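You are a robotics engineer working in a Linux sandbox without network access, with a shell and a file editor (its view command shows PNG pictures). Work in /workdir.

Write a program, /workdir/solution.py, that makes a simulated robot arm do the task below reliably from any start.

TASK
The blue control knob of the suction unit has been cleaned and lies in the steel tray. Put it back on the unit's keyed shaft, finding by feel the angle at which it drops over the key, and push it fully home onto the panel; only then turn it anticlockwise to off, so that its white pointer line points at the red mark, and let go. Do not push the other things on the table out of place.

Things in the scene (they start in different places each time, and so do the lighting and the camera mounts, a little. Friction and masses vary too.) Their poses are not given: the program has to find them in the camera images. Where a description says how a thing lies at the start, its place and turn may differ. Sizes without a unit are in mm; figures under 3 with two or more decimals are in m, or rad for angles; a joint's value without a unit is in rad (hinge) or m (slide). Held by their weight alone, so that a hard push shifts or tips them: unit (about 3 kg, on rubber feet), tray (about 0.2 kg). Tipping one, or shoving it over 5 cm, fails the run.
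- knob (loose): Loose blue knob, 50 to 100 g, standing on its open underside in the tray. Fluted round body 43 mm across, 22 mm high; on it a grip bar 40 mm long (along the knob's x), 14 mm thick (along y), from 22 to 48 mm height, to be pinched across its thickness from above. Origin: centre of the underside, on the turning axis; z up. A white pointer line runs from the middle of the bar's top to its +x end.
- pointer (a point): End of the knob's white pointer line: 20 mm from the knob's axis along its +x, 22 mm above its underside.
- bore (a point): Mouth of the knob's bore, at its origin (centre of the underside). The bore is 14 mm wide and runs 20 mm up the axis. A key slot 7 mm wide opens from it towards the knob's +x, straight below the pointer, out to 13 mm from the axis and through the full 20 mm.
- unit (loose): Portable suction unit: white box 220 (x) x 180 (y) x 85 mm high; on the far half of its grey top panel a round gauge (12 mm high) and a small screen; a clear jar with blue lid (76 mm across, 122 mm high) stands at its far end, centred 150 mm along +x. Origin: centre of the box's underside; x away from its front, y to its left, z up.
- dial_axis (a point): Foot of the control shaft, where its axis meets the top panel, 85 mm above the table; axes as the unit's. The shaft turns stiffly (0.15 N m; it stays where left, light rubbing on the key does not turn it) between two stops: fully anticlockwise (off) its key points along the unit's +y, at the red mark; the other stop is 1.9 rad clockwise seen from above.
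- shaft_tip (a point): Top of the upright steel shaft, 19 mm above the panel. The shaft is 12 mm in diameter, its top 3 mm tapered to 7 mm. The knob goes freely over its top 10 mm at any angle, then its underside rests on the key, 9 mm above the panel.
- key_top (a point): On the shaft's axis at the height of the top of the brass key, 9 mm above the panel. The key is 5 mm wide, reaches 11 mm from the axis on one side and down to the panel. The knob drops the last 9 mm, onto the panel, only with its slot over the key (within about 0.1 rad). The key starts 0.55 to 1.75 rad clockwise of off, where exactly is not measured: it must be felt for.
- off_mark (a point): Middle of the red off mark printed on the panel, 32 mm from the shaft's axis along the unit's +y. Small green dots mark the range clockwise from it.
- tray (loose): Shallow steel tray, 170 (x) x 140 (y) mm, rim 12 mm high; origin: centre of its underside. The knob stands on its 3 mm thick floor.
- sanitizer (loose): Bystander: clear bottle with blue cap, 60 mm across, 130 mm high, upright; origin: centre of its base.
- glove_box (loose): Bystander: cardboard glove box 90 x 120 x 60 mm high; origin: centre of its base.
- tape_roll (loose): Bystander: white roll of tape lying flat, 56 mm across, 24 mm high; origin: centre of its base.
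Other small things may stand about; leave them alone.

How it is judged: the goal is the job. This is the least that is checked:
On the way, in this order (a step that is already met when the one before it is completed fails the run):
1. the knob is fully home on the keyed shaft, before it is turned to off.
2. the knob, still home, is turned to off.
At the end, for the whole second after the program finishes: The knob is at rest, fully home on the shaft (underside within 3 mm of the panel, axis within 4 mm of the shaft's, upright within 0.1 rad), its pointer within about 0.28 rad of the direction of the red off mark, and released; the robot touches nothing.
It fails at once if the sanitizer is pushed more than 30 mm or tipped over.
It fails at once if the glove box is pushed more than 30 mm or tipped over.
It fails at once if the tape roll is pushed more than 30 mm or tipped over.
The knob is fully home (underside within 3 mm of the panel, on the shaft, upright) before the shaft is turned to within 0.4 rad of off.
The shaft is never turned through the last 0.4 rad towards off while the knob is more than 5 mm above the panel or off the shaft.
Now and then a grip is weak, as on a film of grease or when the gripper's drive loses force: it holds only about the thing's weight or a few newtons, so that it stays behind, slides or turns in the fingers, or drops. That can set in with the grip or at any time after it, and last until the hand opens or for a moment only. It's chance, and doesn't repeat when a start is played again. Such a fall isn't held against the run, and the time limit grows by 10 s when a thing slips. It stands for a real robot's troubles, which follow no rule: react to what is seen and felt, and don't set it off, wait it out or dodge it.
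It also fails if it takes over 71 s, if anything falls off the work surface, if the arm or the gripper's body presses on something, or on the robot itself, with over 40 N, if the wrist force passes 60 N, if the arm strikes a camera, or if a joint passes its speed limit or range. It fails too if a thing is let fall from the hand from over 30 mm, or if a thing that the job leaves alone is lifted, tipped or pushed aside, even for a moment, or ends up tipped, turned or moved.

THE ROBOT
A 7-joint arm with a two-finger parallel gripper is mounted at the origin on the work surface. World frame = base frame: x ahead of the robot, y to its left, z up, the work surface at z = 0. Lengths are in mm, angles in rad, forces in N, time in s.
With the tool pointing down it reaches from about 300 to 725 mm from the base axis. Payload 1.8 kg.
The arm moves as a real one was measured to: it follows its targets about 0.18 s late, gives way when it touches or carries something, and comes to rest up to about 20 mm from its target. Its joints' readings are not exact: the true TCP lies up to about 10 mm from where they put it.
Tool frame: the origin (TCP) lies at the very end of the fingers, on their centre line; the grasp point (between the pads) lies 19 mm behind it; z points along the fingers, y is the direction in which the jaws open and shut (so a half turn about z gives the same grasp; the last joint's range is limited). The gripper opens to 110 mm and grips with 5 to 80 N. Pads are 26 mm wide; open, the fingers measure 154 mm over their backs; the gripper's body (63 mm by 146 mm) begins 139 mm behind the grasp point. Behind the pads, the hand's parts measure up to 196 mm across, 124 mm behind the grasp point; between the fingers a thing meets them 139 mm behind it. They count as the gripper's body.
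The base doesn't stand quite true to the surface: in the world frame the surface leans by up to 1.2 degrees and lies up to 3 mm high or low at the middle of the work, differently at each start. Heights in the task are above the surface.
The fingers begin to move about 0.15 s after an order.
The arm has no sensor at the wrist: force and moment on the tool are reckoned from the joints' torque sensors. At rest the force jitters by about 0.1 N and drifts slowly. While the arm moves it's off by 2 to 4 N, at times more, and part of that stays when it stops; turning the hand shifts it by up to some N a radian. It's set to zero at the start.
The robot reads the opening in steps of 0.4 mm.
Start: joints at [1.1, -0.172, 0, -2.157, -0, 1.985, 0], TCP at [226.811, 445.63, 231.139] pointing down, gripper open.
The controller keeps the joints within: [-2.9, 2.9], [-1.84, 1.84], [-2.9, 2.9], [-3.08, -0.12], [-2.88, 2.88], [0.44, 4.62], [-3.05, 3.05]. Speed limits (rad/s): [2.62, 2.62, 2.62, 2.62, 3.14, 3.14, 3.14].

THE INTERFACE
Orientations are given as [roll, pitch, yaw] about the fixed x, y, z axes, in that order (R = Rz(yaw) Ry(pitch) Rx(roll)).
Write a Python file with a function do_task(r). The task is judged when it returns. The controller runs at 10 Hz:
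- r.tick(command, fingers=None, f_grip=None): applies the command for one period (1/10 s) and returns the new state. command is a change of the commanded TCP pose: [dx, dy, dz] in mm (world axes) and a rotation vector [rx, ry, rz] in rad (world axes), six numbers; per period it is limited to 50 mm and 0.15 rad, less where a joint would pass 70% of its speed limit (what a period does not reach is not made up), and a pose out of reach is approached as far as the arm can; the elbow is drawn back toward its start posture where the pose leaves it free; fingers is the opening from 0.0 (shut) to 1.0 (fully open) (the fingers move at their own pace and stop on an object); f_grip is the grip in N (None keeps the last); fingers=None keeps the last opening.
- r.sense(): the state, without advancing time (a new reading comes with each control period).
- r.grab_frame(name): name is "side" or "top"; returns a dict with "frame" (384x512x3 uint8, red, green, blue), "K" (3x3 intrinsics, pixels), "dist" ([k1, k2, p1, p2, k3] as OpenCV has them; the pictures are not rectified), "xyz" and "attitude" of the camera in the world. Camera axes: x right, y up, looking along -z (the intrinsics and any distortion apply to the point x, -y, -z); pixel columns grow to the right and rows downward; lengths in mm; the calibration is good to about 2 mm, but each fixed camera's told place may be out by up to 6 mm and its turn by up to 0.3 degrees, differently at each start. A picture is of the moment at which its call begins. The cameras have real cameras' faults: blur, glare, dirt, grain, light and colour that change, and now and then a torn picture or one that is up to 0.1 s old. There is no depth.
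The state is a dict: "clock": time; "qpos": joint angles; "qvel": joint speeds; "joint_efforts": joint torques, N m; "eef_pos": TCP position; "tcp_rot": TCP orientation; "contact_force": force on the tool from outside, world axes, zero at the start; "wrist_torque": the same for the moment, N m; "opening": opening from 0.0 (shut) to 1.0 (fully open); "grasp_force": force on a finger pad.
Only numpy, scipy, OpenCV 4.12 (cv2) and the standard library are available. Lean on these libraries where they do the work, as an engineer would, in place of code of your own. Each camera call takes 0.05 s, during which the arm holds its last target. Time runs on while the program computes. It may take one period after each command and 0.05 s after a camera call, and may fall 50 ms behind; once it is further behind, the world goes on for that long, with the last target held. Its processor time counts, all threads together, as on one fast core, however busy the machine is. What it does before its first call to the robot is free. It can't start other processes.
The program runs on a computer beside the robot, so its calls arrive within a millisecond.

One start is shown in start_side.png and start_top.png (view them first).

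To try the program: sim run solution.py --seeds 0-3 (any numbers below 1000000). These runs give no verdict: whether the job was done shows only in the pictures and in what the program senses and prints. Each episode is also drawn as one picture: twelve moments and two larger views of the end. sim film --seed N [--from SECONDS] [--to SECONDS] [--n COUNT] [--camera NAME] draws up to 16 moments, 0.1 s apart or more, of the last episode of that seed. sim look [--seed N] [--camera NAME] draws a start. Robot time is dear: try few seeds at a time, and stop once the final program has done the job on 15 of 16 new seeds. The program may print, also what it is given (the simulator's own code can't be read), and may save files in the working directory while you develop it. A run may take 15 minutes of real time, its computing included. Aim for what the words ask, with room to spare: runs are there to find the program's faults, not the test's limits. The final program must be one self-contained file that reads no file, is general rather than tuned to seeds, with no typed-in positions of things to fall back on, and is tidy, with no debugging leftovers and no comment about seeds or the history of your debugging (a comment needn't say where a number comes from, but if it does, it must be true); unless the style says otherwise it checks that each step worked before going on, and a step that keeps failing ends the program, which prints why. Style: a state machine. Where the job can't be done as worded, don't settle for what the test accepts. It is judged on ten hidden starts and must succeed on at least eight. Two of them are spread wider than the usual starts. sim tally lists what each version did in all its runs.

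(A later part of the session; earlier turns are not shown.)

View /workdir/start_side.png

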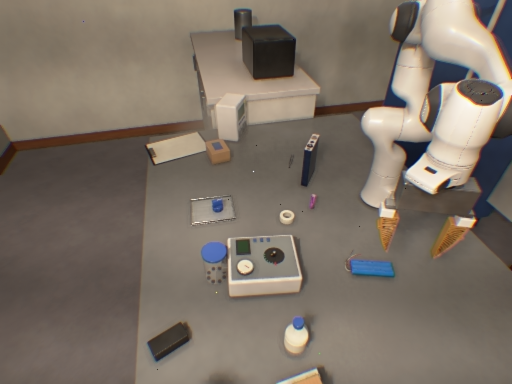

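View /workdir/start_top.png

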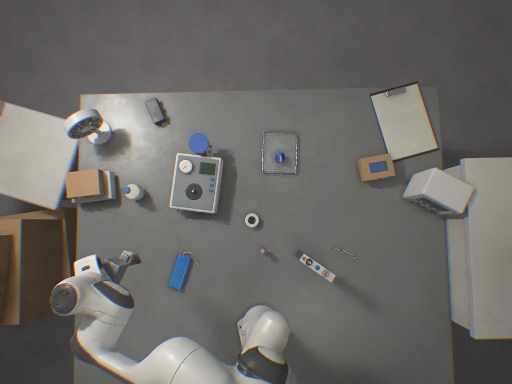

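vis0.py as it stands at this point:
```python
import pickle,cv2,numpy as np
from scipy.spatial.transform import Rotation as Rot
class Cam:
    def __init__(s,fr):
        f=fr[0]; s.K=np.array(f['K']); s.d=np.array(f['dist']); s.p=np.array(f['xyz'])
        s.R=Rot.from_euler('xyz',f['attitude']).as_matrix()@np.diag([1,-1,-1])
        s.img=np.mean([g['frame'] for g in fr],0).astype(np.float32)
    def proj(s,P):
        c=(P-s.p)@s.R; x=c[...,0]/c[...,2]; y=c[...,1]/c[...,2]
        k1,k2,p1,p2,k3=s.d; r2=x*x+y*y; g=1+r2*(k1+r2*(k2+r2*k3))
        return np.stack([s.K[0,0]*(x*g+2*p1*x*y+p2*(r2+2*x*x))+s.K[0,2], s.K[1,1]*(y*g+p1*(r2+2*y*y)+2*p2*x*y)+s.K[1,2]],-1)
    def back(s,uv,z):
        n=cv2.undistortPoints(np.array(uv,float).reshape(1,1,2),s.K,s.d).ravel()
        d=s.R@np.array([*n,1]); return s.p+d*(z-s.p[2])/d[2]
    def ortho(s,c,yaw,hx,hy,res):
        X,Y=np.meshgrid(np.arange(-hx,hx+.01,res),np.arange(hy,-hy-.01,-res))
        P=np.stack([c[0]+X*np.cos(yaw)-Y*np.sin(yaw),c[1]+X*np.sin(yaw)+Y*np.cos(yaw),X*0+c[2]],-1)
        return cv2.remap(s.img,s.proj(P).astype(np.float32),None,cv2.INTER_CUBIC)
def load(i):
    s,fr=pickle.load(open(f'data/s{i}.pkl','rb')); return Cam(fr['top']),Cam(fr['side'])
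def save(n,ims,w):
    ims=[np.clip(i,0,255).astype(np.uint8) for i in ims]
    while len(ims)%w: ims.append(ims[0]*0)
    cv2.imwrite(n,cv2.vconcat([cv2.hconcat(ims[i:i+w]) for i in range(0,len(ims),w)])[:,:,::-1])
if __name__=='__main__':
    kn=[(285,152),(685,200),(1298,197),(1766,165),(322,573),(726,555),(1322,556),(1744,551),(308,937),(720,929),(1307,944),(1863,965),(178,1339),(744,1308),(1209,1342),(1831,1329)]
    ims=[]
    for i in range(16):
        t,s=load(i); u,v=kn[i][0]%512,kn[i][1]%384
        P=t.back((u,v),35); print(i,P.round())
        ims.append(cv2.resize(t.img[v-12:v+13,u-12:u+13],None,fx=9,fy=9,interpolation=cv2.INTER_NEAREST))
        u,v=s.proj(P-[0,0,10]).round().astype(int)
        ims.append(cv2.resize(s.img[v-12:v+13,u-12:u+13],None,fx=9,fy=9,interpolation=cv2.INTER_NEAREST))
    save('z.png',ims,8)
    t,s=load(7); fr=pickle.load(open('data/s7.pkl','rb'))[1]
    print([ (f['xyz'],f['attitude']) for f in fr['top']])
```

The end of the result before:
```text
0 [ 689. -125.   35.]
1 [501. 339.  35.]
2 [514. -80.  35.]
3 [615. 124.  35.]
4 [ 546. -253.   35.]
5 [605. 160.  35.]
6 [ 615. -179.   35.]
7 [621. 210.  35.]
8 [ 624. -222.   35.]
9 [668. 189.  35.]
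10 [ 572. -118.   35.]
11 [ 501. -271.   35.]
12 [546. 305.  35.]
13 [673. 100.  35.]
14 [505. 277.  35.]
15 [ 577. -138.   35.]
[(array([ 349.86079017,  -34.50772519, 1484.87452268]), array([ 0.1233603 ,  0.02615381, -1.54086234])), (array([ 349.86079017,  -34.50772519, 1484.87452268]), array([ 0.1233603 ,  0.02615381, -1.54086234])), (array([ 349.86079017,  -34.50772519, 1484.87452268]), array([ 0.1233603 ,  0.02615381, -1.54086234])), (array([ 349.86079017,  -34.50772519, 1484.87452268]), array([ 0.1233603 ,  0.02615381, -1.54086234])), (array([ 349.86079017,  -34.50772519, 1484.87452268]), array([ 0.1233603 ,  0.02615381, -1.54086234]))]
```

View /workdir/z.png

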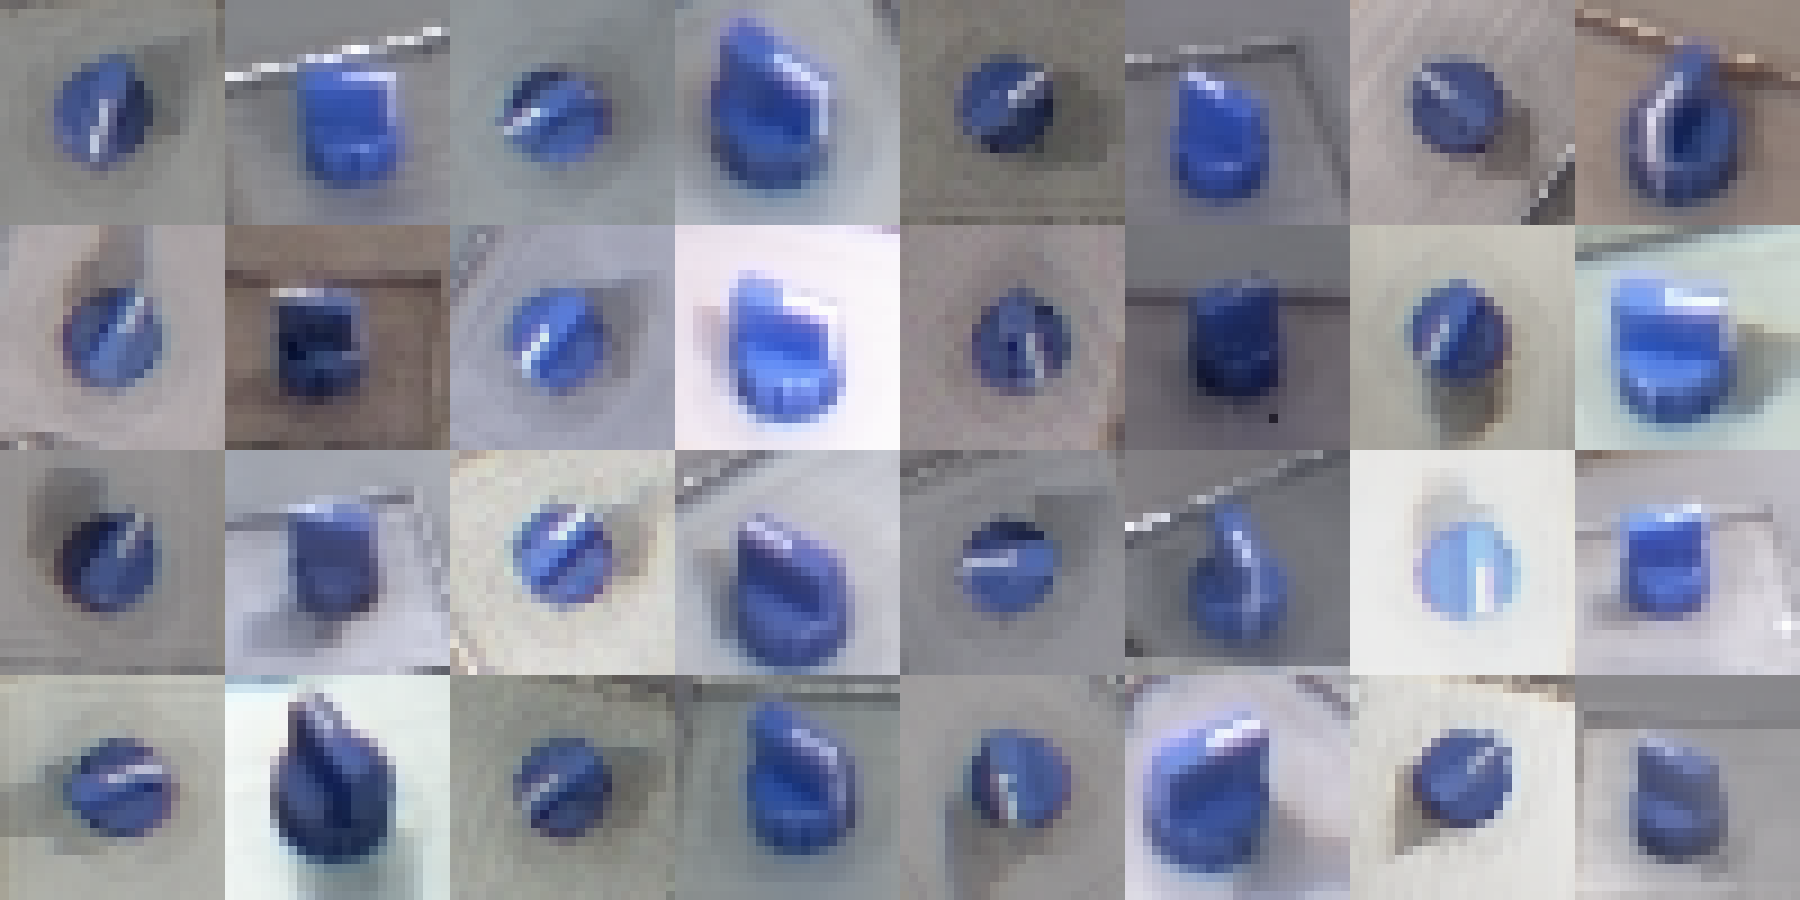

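```bash
cd /workdir; cat > vis1.py <<'E'
from vis0 import *
def tmpl(yaw,res):
    n=int(150/res); X,Y=np.meshgrid(np.arange(-n,n+1)*res,-np.arange(-n,n+1)*res)
    x=X*np.cos(yaw)+Y*np.sin(yaw); y=-X*np.sin(yaw)+Y*np.cos(yaw)
    T=np.full(X.shape,.5,np.float32); M=(abs(x)<110)&(abs(y)<90)
    T[(abs(x)>103)|(abs(y)>83)]=1
    T[np.hypot(x+35,y)<32]=.15; T[np.hypot(x-55,y-45)<25]=1; T[(abs(x-60)<22)&(abs(y+40)<30)]=.2
    return cv2.GaussianBlur(T,(0,0),.7),M.astype(np.float32)
ims=[];poses=[]
for i in range(16):
    t,s=load(i); o=t.ortho((550,0,85),0,400,600,4).mean(2)
    best=(-1,)
    for yaw in np.arange(-.5,.5,.02):
        T,M=tmpl(yaw,4); R=cv2.matchTemplate(o,T,cv2.TM_CCOEFF_NORMED,mask=M); R[~np.isfinite(R)]=0
        _,m,_,l=cv2.minMaxLoc(R)
        if m>best[0]: best=(m,150+(l[0]+37)*4,600-(l[1]+37)*4,yaw)
    print(i,np.round(best,2)); poses.append(best[1:])
    ims+= [c.ortho((best[1],best[2],85),best[3],125,100,.5) for c in (t,s)]
pickle.dump(poses,open('poses.pkl','wb'))
save('z.png',ims[:16],4)
E
python3 vis1.py
```

View /workdir/z.png

```text
0 [ 7.40e-01  5.30e+02  2.32e+02 -2.80e-01]
1 [ 7.90e-01  4.94e+02 -1.60e+02  2.60e-01]
2 [ 7.80e-01  6.78e+02  2.16e+02 -2.40e-01]
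3 [ 7.70e-01  6.14e+02 -1.00e+02  4.00e-02]
4 [ 7.20e-01  5.74e+02  2.96e+02 -2.60e-01]
5 [ 7.70e-01  6.42e+02 -2.44e+02 -1.60e-01]
6 [ 7.50e-01  5.86e+02  2.72e+02 -8.00e-02]
7 [ 7.20e-01  4.74e+02 -2.44e+02 -1.80e-01]
8 [7.90e-01 5.26e+02 1.36e+02 1.80e-01]
9 [ 7.40e-01  5.50e+02 -2.64e+02  1.60e-01]
10 [ 7.70e-01  5.78e+02  9.20e+01 -2.20e-01]
11 [ 7.20e-01  5.50e+02  1.08e+02 -2.80e-01]
12 [ 7.10e-01  5.06e+02 -1.84e+02 -2.00e-01]
13 [ 7.30e-01  5.34e+02 -2.60e+02 -1.60e-01]
14 [ 7.70e-01  5.74e+02 -1.24e+02  2.00e-01]
15 [ 7.70e-01  6.54e+02  1.16e+02 -2.80e-01]
```

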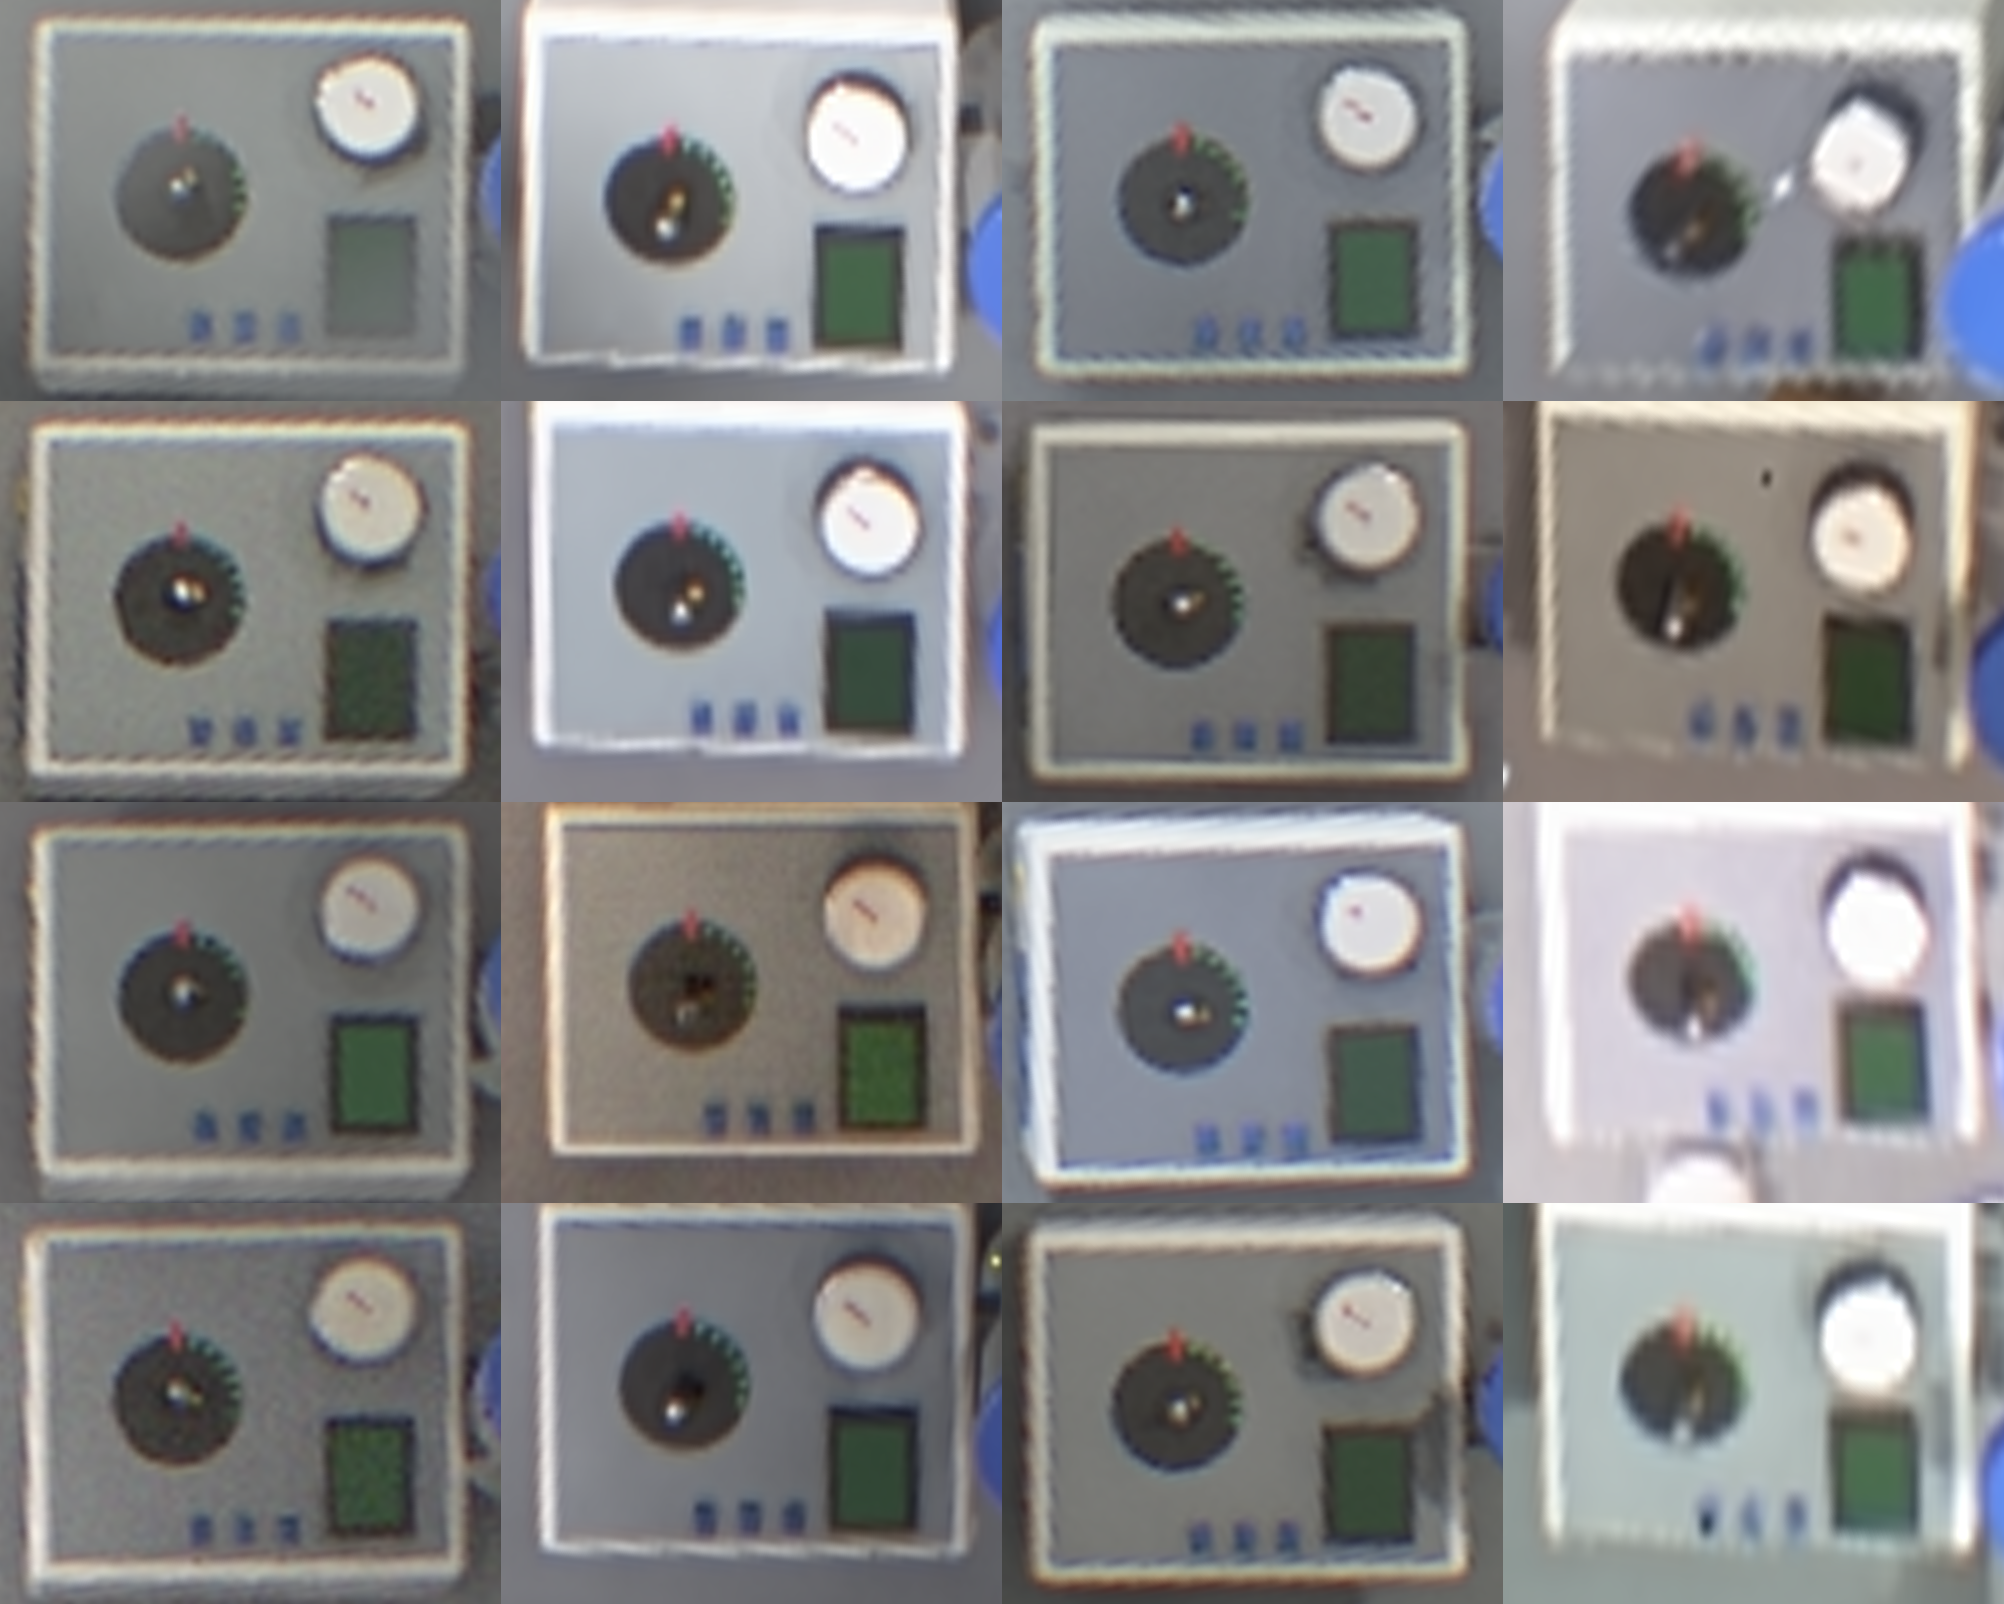

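```bash
cd /workdir; cat > vision.py <<'E'
import cv2
import numpy as np
from scipy.optimize import least_squares
from scipy.spatial.transform import Rotation

cv2.setNumThreads(1)

PANEL_Z = 85.0
DISC_RADIUS = 33.0
TRAY_FLOOR = 3.0
BODY_RADIUS, BODY_TOP = 21.5, 22.0
BAR_HALF_LENGTH, BAR_HALF_THICK, BAR_TOP = 20.0, 7.0, 48.0


def turn(angle):
    c, s = np.cos(angle), np.sin(angle)
    return np.array([[c, -s, 0.0], [s, c, 0.0], [0.0, 0.0, 1.0]])


def wrap(angle):
    return (angle + np.pi) % (2 * np.pi) - np.pi


def blueness(rgb):
    return (rgb[..., 2] - (rgb[..., 0] + rgb[..., 1]) / 2) / (rgb.mean(-1) + 40)


class View:
    def __init__(self, shots):
        shot = shots[0]
        self.K, self.dist = np.array(shot["K"], float), np.array(shot["dist"], float)
        self.origin = np.array(shot["xyz"], float)
        self.axes = Rotation.from_euler("xyz", shot["attitude"]).as_matrix() @ np.diag([1.0, -1.0, -1.0])
        stack = np.array([s["frame"] for s in shots], np.float32)
        self.image = stack.mean(0)

    def project(self, points):
        c = (points - self.origin) @ self.axes
        x, y = c[..., 0] / c[..., 2], c[..., 1] / c[..., 2]
        k1, k2, p1, p2, k3 = self.dist
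        r2 = x * x + y * y
        gain = 1 + r2 * (k1 + r2 * (k2 + r2 * k3))
        u = x * gain + 2 * p1 * x * y + p2 * (r2 + 2 * x * x)
        v = y * gain + 2 * p2 * x * y + p1 * (r2 + 2 * y * y)
        return np.stack([self.K[0, 0] * u + self.K[0, 2], self.K[1, 1] * v + self.K[1, 2]], -1)

    def at_height(self, point, z):
        ray = point - self.origin
        return self.origin + ray * (z - self.origin[2]) / ray[2]

    def sample(self, points):
        return cv2.remap(self.image, self.project(points).astype(np.float32), None, cv2.INTER_CUBIC, borderMode=cv2.BORDER_REPLICATE)


def grid(half_x, half_y, step):
    x, y = np.meshgrid(np.arange(-half_x, half_x + 0.01, step), np.arange(-half_y, half_y + 0.01, step))
    return np.stack([x, y, np.zeros_like(x)], -1)


def panel_pattern(p, soft=2.0):
    x, y = p[..., 0], p[..., 1]
    inside = lambda d: 0.5 - 0.5 * np.tanh(d / soft)
    box = lambda cx, cy, hx, hy: np.maximum(abs(x - cx) - hx, abs(y - cy) - hy)
    shade = 1.0 - 0.5 * inside(box(35, 0, 102, 82))
    shade -= 0.35 * inside(np.hypot(x, y) - DISC_RADIUS)
    shade += 0.5 * inside(np.hypot(x - 93, y - 42) - 25)
    shade -= 0.3 * inside(box(95, -40, 23, 30))
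    return shade.astype(np.float32), (box(35, 0, 108, 88) < 0)


def find_unit(top):
    step = 6.0
    area = grid(420, 640, step / 2) + [550, 0, PANEL_Z]
    grey = cv2.GaussianBlur(top.sample(area).mean(-1), (0, 0), 0.8)[::2, ::2]
    area = area[::2, ::2]
    patch = grid(174, 174, step)
    best = (-1, None, None)
    for yaw in np.arange(-1.0, 1.01, 0.08):
        shade, mask = panel_pattern(patch @ turn(yaw), 4.0)
        score = np.nan_to_num(cv2.matchTemplate(grey, shade, cv2.TM_CCOEFF_NORMED, mask=mask.astype(np.float32)), posinf=0, neginf=0)
        _, peak, _, (col, row) = cv2.minMaxLoc(score)
        if peak > best[0]:
            best = (peak, area[row + len(patch) // 2, col + len(patch) // 2], yaw)
    peak, dial, yaw = best
    local = grid(108, 88, 2.0) + [35, 0, 0]
    shade = panel_pattern(local, 3.0)[0].ravel()
    x, y = local[..., 0].ravel() / 100, local[..., 1].ravel() / 100
    basis = np.linalg.qr(np.stack([shade, shade * x, shade * y, x, y, np.ones_like(x)], 1))[0]

    def misfit(q):
        seen = top.sample(local @ turn(yaw + q[2] / 100).T + dial + [q[0], q[1], 0]).mean(-1).ravel()
        return (seen - basis @ (basis.T @ seen)) / seen.std()

    q = fit(misfit, np.zeros(3), 0.7).x
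    return dial + [q[0], q[1], 0], yaw + q[2] / 100, peak


def fit(misfit, start, step, **options):
    def jacobian(q):
        return np.stack([(misfit(q + d) - misfit(q - d)) / (2 * step) for d in np.eye(len(q)) * step], 1)
    return least_squares(misfit, start, jacobian, max_nfev=12, xtol=1e-3, ftol=1e-4, **options)


def find_disc(view, guess, yaw):
    """Centre of the dial's dark disc as this view places it on the panel's plane."""
    area = grid(76, 76, 2.0) + guess
    patch = grid(46, 46, 2.0)
    radius = np.hypot(patch[..., 0], patch[..., 1])
    score = cv2.matchTemplate(view.sample(area).mean(-1), np.tanh((radius - DISC_RADIUS) / 3).astype(np.float32), cv2.TM_CCOEFF_NORMED)
    _, peak, _, (col, row) = cv2.minMaxLoc(score)
    centre = area[row + len(patch) // 2, col + len(patch) // 2].copy()
    angles = np.linspace(0, 2 * np.pi, 72, endpoint=False)
    angles = angles[abs(wrap(angles - np.pi / 2)) > 0.25] + yaw
    spokes = np.stack([np.cos(angles), np.sin(angles), 0 * angles], 1)
    radii = np.arange(-8, 8.01, 0.5) + DISC_RADIUS
    for _ in range(3):
        profile = view.sample(centre + spokes[:, None] * radii[:, None]).mean(-1)
        slope = np.maximum(np.gradient(profile, axis=1), 0) ** 2 + 1e-6
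        edge = slope @ radii / slope.sum(1)
        design = np.c_[spokes[:, :2], np.ones(len(edge))]
        sol = least_squares(lambda q: design @ q - edge, [0, 0, DISC_RADIUS], lambda q: design, loss="soft_l1", f_scale=0.5)
        centre[:2] += sol.x[:2]
    return centre, peak, sol.x[2], np.std(sol.fun)


def knob_outline(view, base, yaw, pixels):
    """Signed distance in pixels from the knob's outline (negative inside)."""
    a = np.linspace(0, 2 * np.pi, 20, endpoint=False)
    body = np.concatenate([np.c_[BODY_RADIUS * np.cos(a), BODY_RADIUS * np.sin(a), 0 * a + z] for z in (0, BODY_TOP)])
    bar = np.array([[x, y, z] for x in (-BAR_HALF_LENGTH, BAR_HALF_LENGTH) for y in (-BAR_HALF_THICK, BAR_HALF_THICK) for z in (BODY_TOP, BAR_TOP)])
    return np.minimum(hull_distance(view.project(body + base), pixels), hull_distance(view.project(bar @ turn(yaw).T + base), pixels))


def hull_distance(points, pixels):
    hull = points[cv2.convexHull(points.astype(np.float32), returnPoints=False).ravel()]
    edge = np.roll(hull, -1, 0) - hull
    normal = np.c_[edge[:, 1], -edge[:, 0]] / (np.linalg.norm(edge, axis=1)[:, None] + 1e-9)
    return (pixels @ normal.T - (hull * normal).sum(1)).max(1)


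def pixels_round(view, point, reach):
    centre = view.project(point)
    half = int(reach * view.K[0, 0] / np.linalg.norm(point - view.origin)) + 2
    u, v = np.meshgrid(*[np.arange(-half, half + 1) + int(round(c)) for c in centre])
    keep = (u >= 0) & (u < view.image.shape[1]) & (v >= 0) & (v < view.image.shape[0])
    return np.c_[u[keep], v[keep]]


def fit_knob(view, base, yaw):
    pixels = pixels_round(view, base + [0, 0, 22], 42)
    blue = blueness(view.image[pixels[:, 1], pixels[:, 0]])
    low, high = np.median(blue), np.percentile(blue, 92)
    seen = np.clip((blue - low) / (0.8 * (high - low)), 0, 1)

    def misfit(q):
        return 0.5 - 0.5 * np.tanh(knob_outline(view, base + [q[0], q[1], 0], yaw, pixels) / 1.0) - seen

    sol = fit(misfit, np.zeros(2), 0.5)
    return base + [*sol.x, 0], 1 - np.var(sol.fun) / np.var(seen)


def pointer_scores(view, base, yaws):
    """How much a white line stands out on the bar's top for each direction."""
    along = np.arange(3.0, 17.1, 2.0)
    local = np.array([[x, y, BAR_TOP] for y in (0, -5, 5) for x in along])
    rgb = view.sample(np.array([local @ turn(a).T for a in yaws]) + base)
    white = rgb.mean(-1).reshape(len(yaws), 3, -1)
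    ridge = white[:, 0] - np.maximum(white[:, 1], white[:, 2]) 
    return ridge.mean(1)


def knob_candidates(top, z):
    area = grid(380, 600, 3.0) + [530, 0, z + 30]
    blue = blueness(top.sample(area))
    patch = grid(39, 39, 3.0)
    radius = np.hypot(patch[..., 0], patch[..., 1])
    shape = (0.5 - 0.5 * np.tanh((radius - BODY_RADIUS) / 4)).astype(np.float32)
    score = cv2.matchTemplate(blue, shape, cv2.TM_CCOEFF_NORMED)
    contrast = cv2.matchTemplate(blue, shape, cv2.TM_CCOEFF) / (shape.var() * shape.size)
    score[contrast < 0.1] = 0
    out = []
    for _ in range(4):
        _, peak, _, (col, row) = cv2.minMaxLoc(score)
        out.append((area[row + len(patch) // 2, col + len(patch) // 2] - [0, 0, 30], peak, contrast[row, col]))
        cv2.circle(score, (col, row), 12, 0, -1)
    return out
E
cat > tv.py <<'E'
from vision import *
import pickle,time
np.set_printoptions(precision=2,suppress=True,linewidth=160)
for i in range(16):
    s,fr=pickle.load(open(f'data/s{i}.pkl','rb')); top,side=View(fr['top']),View(fr['side'])
    t=time.time(); d,yaw,pk=find_unit(top); t1=time.time()
    a=find_disc(top,d,yaw); b=find_disc(side,d,yaw); t2=time.time()
    print(i,d,round(yaw,3),round(pk,2),'disc',a[0]-d,np.array(a[1:]),'side',b[0]-d,np.array(b[1:]),round(t1-t,2),round(t2-t1,2))
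    c=knob_candidates(top,3); t3=time.time()
    print('    ',[(p[:2].round().tolist(),round(k,2),round(float(m),2)) for p,k,m in c])
    base=c[0][0]; ys=np.arange(-np.pi,np.pi,.03)
    for it in range(2):
        sc=pointer_scores(top,base,ys); y=ys[sc.argmax()]
        base,q=fit_knob(top,base,y)
    bs,qs=fit_knob(side,base,y); sc2=pointer_scores(side,bs,ys)
    print('    ',base,round(q,2),round(y,2),sc.max(),sc[abs(wrap(ys-y))>.7].max(),'side',bs-base,round(qs,2),ys[sc2.argmax()].round(2),sc2.max(),round(t3-t2,2),round(time.time()-t3,2))
E
OMP_NUM_THREADS=1 python3 tv.py
```

```text
0 [496.48 243.35  85.  ] -0.283 0.82 disc [0.66 0.64 0.  ] [ 0.91 32.69  0.71] side [-6.16 -0.41  0.  ] [ 0.94 31.85  0.76] 0.87 0.02
     [([690.0, -120.0], 0.93, 0.39), ([561.0, 459.0], 0.73, 0.57), ([591.0, -498.0], 0.66, 0.24), ([255.0, 303.0], 0.6, 0.38)]
     [ 692.77 -122.04    3.  ] 0.95 2.92 74.18573 2.3163033 side [-6.45  4.26  0.  ] 0.96 2.92 55.514748 0.02 0.07
1 [ 459.53 -169.23   85.  ] 0.267 0.89 disc [ 1.04 -0.52  0.  ] [ 0.94 32.28  0.62] side [ 6.06 -6.64  0.  ] [ 0.94 31.02  0.96] 0.88 0.02
     [([498.0, 342.0], 0.96, 0.43), ([543.0, -438.0], 0.73, 0.54), ([570.0, 531.0], 0.71, 0.3), ([546.0, -402.0], 0.63, 0.44)]
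     [500.22 346.3    3.  ] 0.94 2.11 72.105095 17.937088 side [  6.33 -10.02   0.  ] 0.9 2.2 64.35952 0.02 0.08
2 [643.5  225.44  85.  ] -0.24 0.8 disc [-0.26 -0.81  0.  ] [ 0.94 32.36  0.61] side [0.76 6.15 0.  ] [ 0.96 31.71  0.85] 0.89 0.02
     [([519.0, -78.0], 0.95, 0.41), ([633.0, 501.0], 0.74, 0.24), ([561.0, -444.0], 0.73, 0.53), ([258.0, 306.0], 0.6, 0.46)]
     [518.99 -77.82   3.  ] 0.96 -0.95 75.4695 0.20772934 side [ 3.66 11.59  0.  ] 0.97 -0.98 64.54831 0.02 0.06
3 [ 577.22 -101.88   85.  ] 0.043 0.85 disc [-0.95 -1.42  0.  ] [ 0.93 32.28  0.83] side [-1.45  6.73  0.  ] [ 0.93 30.75  1.4 ] 0.88 0.02
     [([618.0, 126.0], 0.97, 0.37), ([576.0, 432.0], 0.72, 0.46), ([612.0, -498.0], 0.62, 0.21), ([582.0, 468.0], 0.61, 0.36)]
     [620.62 127.8    3.  ] 0.95 1.03 64.78461 11.349757 side [-2.53  3.26  0.  ] 0.94 0.88 87.221176 0.02 0.06
4 [541.92 305.74  85.  ] -0.25 0.79 disc [0.16 1.02 0.  ] [ 0.95 32.28  0.63] side [5.44 5.35 0.  ] [ 0.95 31.98  0.58] 0.88 0.02
     [([546.0, -255.0], 0.95, 0.39), ([612.0, -498.0], 0.73, 0.53), ([645.0, 513.0], 0.7, 0.23), ([615.0, -462.0], 0.62, 0.42)]
     [ 546.91 -257.5     3.  ] 0.96 -0.35 55.757545 8.21173 side [8.01 4.3  0.  ] 0.96 -0.59 25.572966 0.02 0.07
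5 [ 605.96 -239.42   85.  ] -0.148 0.82 disc [ 0.53 -2.82  0.  ] [ 0.94 31.93  0.8 ] side [6.12 9.71 0.  ] [ 0.93 30.38  1.31] 0.93 0.02
     [([606.0, 162.0], 0.93, 0.46), ([582.0, 465.0], 0.72, 0.57), ([597.0, -489.0], 0.66, 0.28), ([252.0, 297.0], 0.62, 0.35)]
     [607.29 164.73   3.  ] 0.92 2.59 85.73706 5.7132263 side [2.01 1.51 0.  ] 0.86 2.83 9.060707 0.02 0.07
6 [549.37 275.92  85.  ] -0.065 0.8 disc [0.12 0.06 0.  ] [ 0.95 32.19  0.95] side [3.61 7.59 0.  ] [ 0.93 32.18  0.88] 0.88 0.02
     [([612.0, -183.0], 0.95, 0.38), ([636.0, -486.0], 0.73, 0.51), ([564.0, 474.0], 0.64, 0.22), ([633.0, -450.0], 0.62, 0.42)]
     [ 614.31 -184.45    3.  ] 0.95 -2.93 60.771904 1.470954 side [-0.26  6.72  0.  ] 0.97 -2.69 4.0601187 0.02 0.07
7 [ 436.59 -238.25   85.  ] -0.172 0.82 disc [-0.89 -1.08  0.  ] [ 0.95 31.93  0.86] side [3.72 9.1  0.  ] [ 0.94 30.73  1.42] 0.87 0.02
     [([624.0, 213.0], 0.95, 0.48), ([570.0, 459.0], 0.7, 0.5), ([606.0, -492.0], 0.67, 0.28), ([249.0, 297.0], 0.55, 0.38)]
     [625.6  216.49   3.  ] 0.95 2.89 55.09416 5.7310514 side [ 1.17 -2.76  0.  ] 0.9 2.86 43.442314 0.02 0.07
8 [491.16 131.68  85.  ] 0.173 0.84 disc [0.22 0.57 0.  ] [ 0.94 32.27  0.97] side [-1.99 -0.27  0.  ] [ 0.9  32.65  0.64] 0.86 0.02
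     [([624.0, -222.0], 0.96, 0.39), ([546.0, 453.0], 0.72, 0.5), ([252.0, 306.0], 0.63, 0.41), ([636.0, -519.0], 0.62, 0.26)]
     [ 625.67 -225.12    3.  ] 0.94 -0.41 52.140488 7.932417 side [-2.22 -5.14  0.  ] 0.93 -0.59 17.67941 0.02 0.06
9 [ 516.7  -271.81   85.  ] 0.156 0.8 disc [ 0.55 -2.55  0.  ] [ 0.95 32.26  0.84] side [ 1.66 15.46  0.  ] [ 0.92 31.03  1.58] 0.89 0.02
     [([672.0, 189.0], 0.95, 0.48), ([615.0, -468.0], 0.73, 0.55), ([615.0, 471.0], 0.72, 0.23), ([612.0, -504.0], 0.62, 0.45)]
     [674.31 191.28   3.  ] 0.93 -0.77 84.166565 8.7197 side [-3.49 13.56  0.  ] 0.95 -0.86 45.207016 0.02 0.07
10 [544.06  98.    85.  ] -0.212 0.9 disc [ 0.8  -0.56  0.  ] [ 0.94 32.37  0.73] side [1.02 8.73 0.  ] [ 0.95 31.73  0.76] 0.85 0.02
     [([570.0, -117.0], 0.96, 0.39), ([579.0, -471.0], 0.73, 0.54), ([612.0, 480.0], 0.71, 0.29), ([582.0, -435.0], 0.63, 0.45)]
     [ 570.99 -118.21    3.  ] 0.95 1.69 79.79358 4.230855 side [0.21 9.77 0.  ] 0.95 1.63 65.885254 0.02 0.06
11 [516.25 118.75  85.  ] -0.276 0.75 disc [1.45 1.42 0.  ] [ 0.95 32.06  0.89] side [16.81  4.78  0.  ] [ 0.94 31.52  0.98] 0.88 0.02
     [([498.0, -273.0], 0.92, 0.27), ([477.0, -495.0], 0.72, 0.33), ([609.0, 504.0], 0.71, 0.21), ([246.0, 303.0], 0.63, 0.29)]
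     [ 499.55 -276.56    3.  ] 0.9 -3.11 37.493668 5.5335197 side [11.98 -1.12  0.  ] 0.95 -2.96 23.002459 0.02 0.07
12 [ 470.   -176.92   85.  ] -0.201 0.86 disc [-0.44  0.08  0.  ] [ 0.95 32.41  0.79] side [ 2.56 -2.99  0.  ] [ 0.94 31.7   1.4 ] 0.87 0.02
     [([546.0, 303.0], 0.94, 0.43), ([654.0, 492.0], 0.73, 0.45), ([651.0, 528.0], 0.63, 0.38), ([252.0, 306.0], 0.57, 0.45)]
     [547.27 305.92   3.  ] 0.95 -1.31 72.7319 7.9223595 side [-0.7  -0.52  0.  ] 0.89 -1.28 33.734795 0.02 0.05
13 [ 501.11 -257.05   85.  ] -0.15 0.83 disc [-0.2  -1.49  0.  ] [ 0.94 32.5   0.5 ] side [-6.87 -1.1   0.  ] [ 0.93 31.5   1.29] 0.88 0.02
     [([675.0, 99.0], 0.96, 0.42), ([510.0, 453.0], 0.74, 0.34), ([618.0, -525.0], 0.65, 0.23), ([258.0, 306.0], 0.59, 0.31)]
     [677.06 100.95   3.  ] 0.96 2.35 52.148327 7.740452 side [-9.68 -3.28  0.  ] 0.94 2.35 52.62316 0.02 0.08
14 [ 538.99 -132.61   85.  ] 0.212 0.87 disc [-1.17 -0.43  0.  ] [ 0.93 32.42  0.86] side [ 5.63 -2.55  0.  ] [ 0.92 31.4   1.71] 0.84 0.02
     [([510.0, 276.0], 0.92, 0.37), ([594.0, 501.0], 0.72, 0.44), ([585.0, -471.0], 0.7, 0.23), ([246.0, 306.0], 0.6, 0.41)]
     [510.48 278.45   3.  ] 0.91 -2.87 52.539505 0.04382515 side [ 6.18 -3.22  0.  ] 0.9 -2.81 54.13788 0.02 0.07
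15 [621.61 127.07  85.  ] -0.271 0.9 disc [0.19 0.52 0.  ] [ 0.93 32.74  0.59] side [-0.67  5.94  0.  ] [ 0.9  31.86  0.84] 0.85 0.02
     [([582.0, -138.0], 0.96, 0.42), ([477.0, -492.0], 0.71, 0.37), ([528.0, 477.0], 0.7, 0.28), ([249.0, 306.0], 0.56, 0.41)]
     [ 583.39 -140.22    3.  ] 0.96 -0.83 55.016907 8.493915 side [-0.78  6.2   0.  ] 0.97 -0.92 18.858583 0.02 0.06
```

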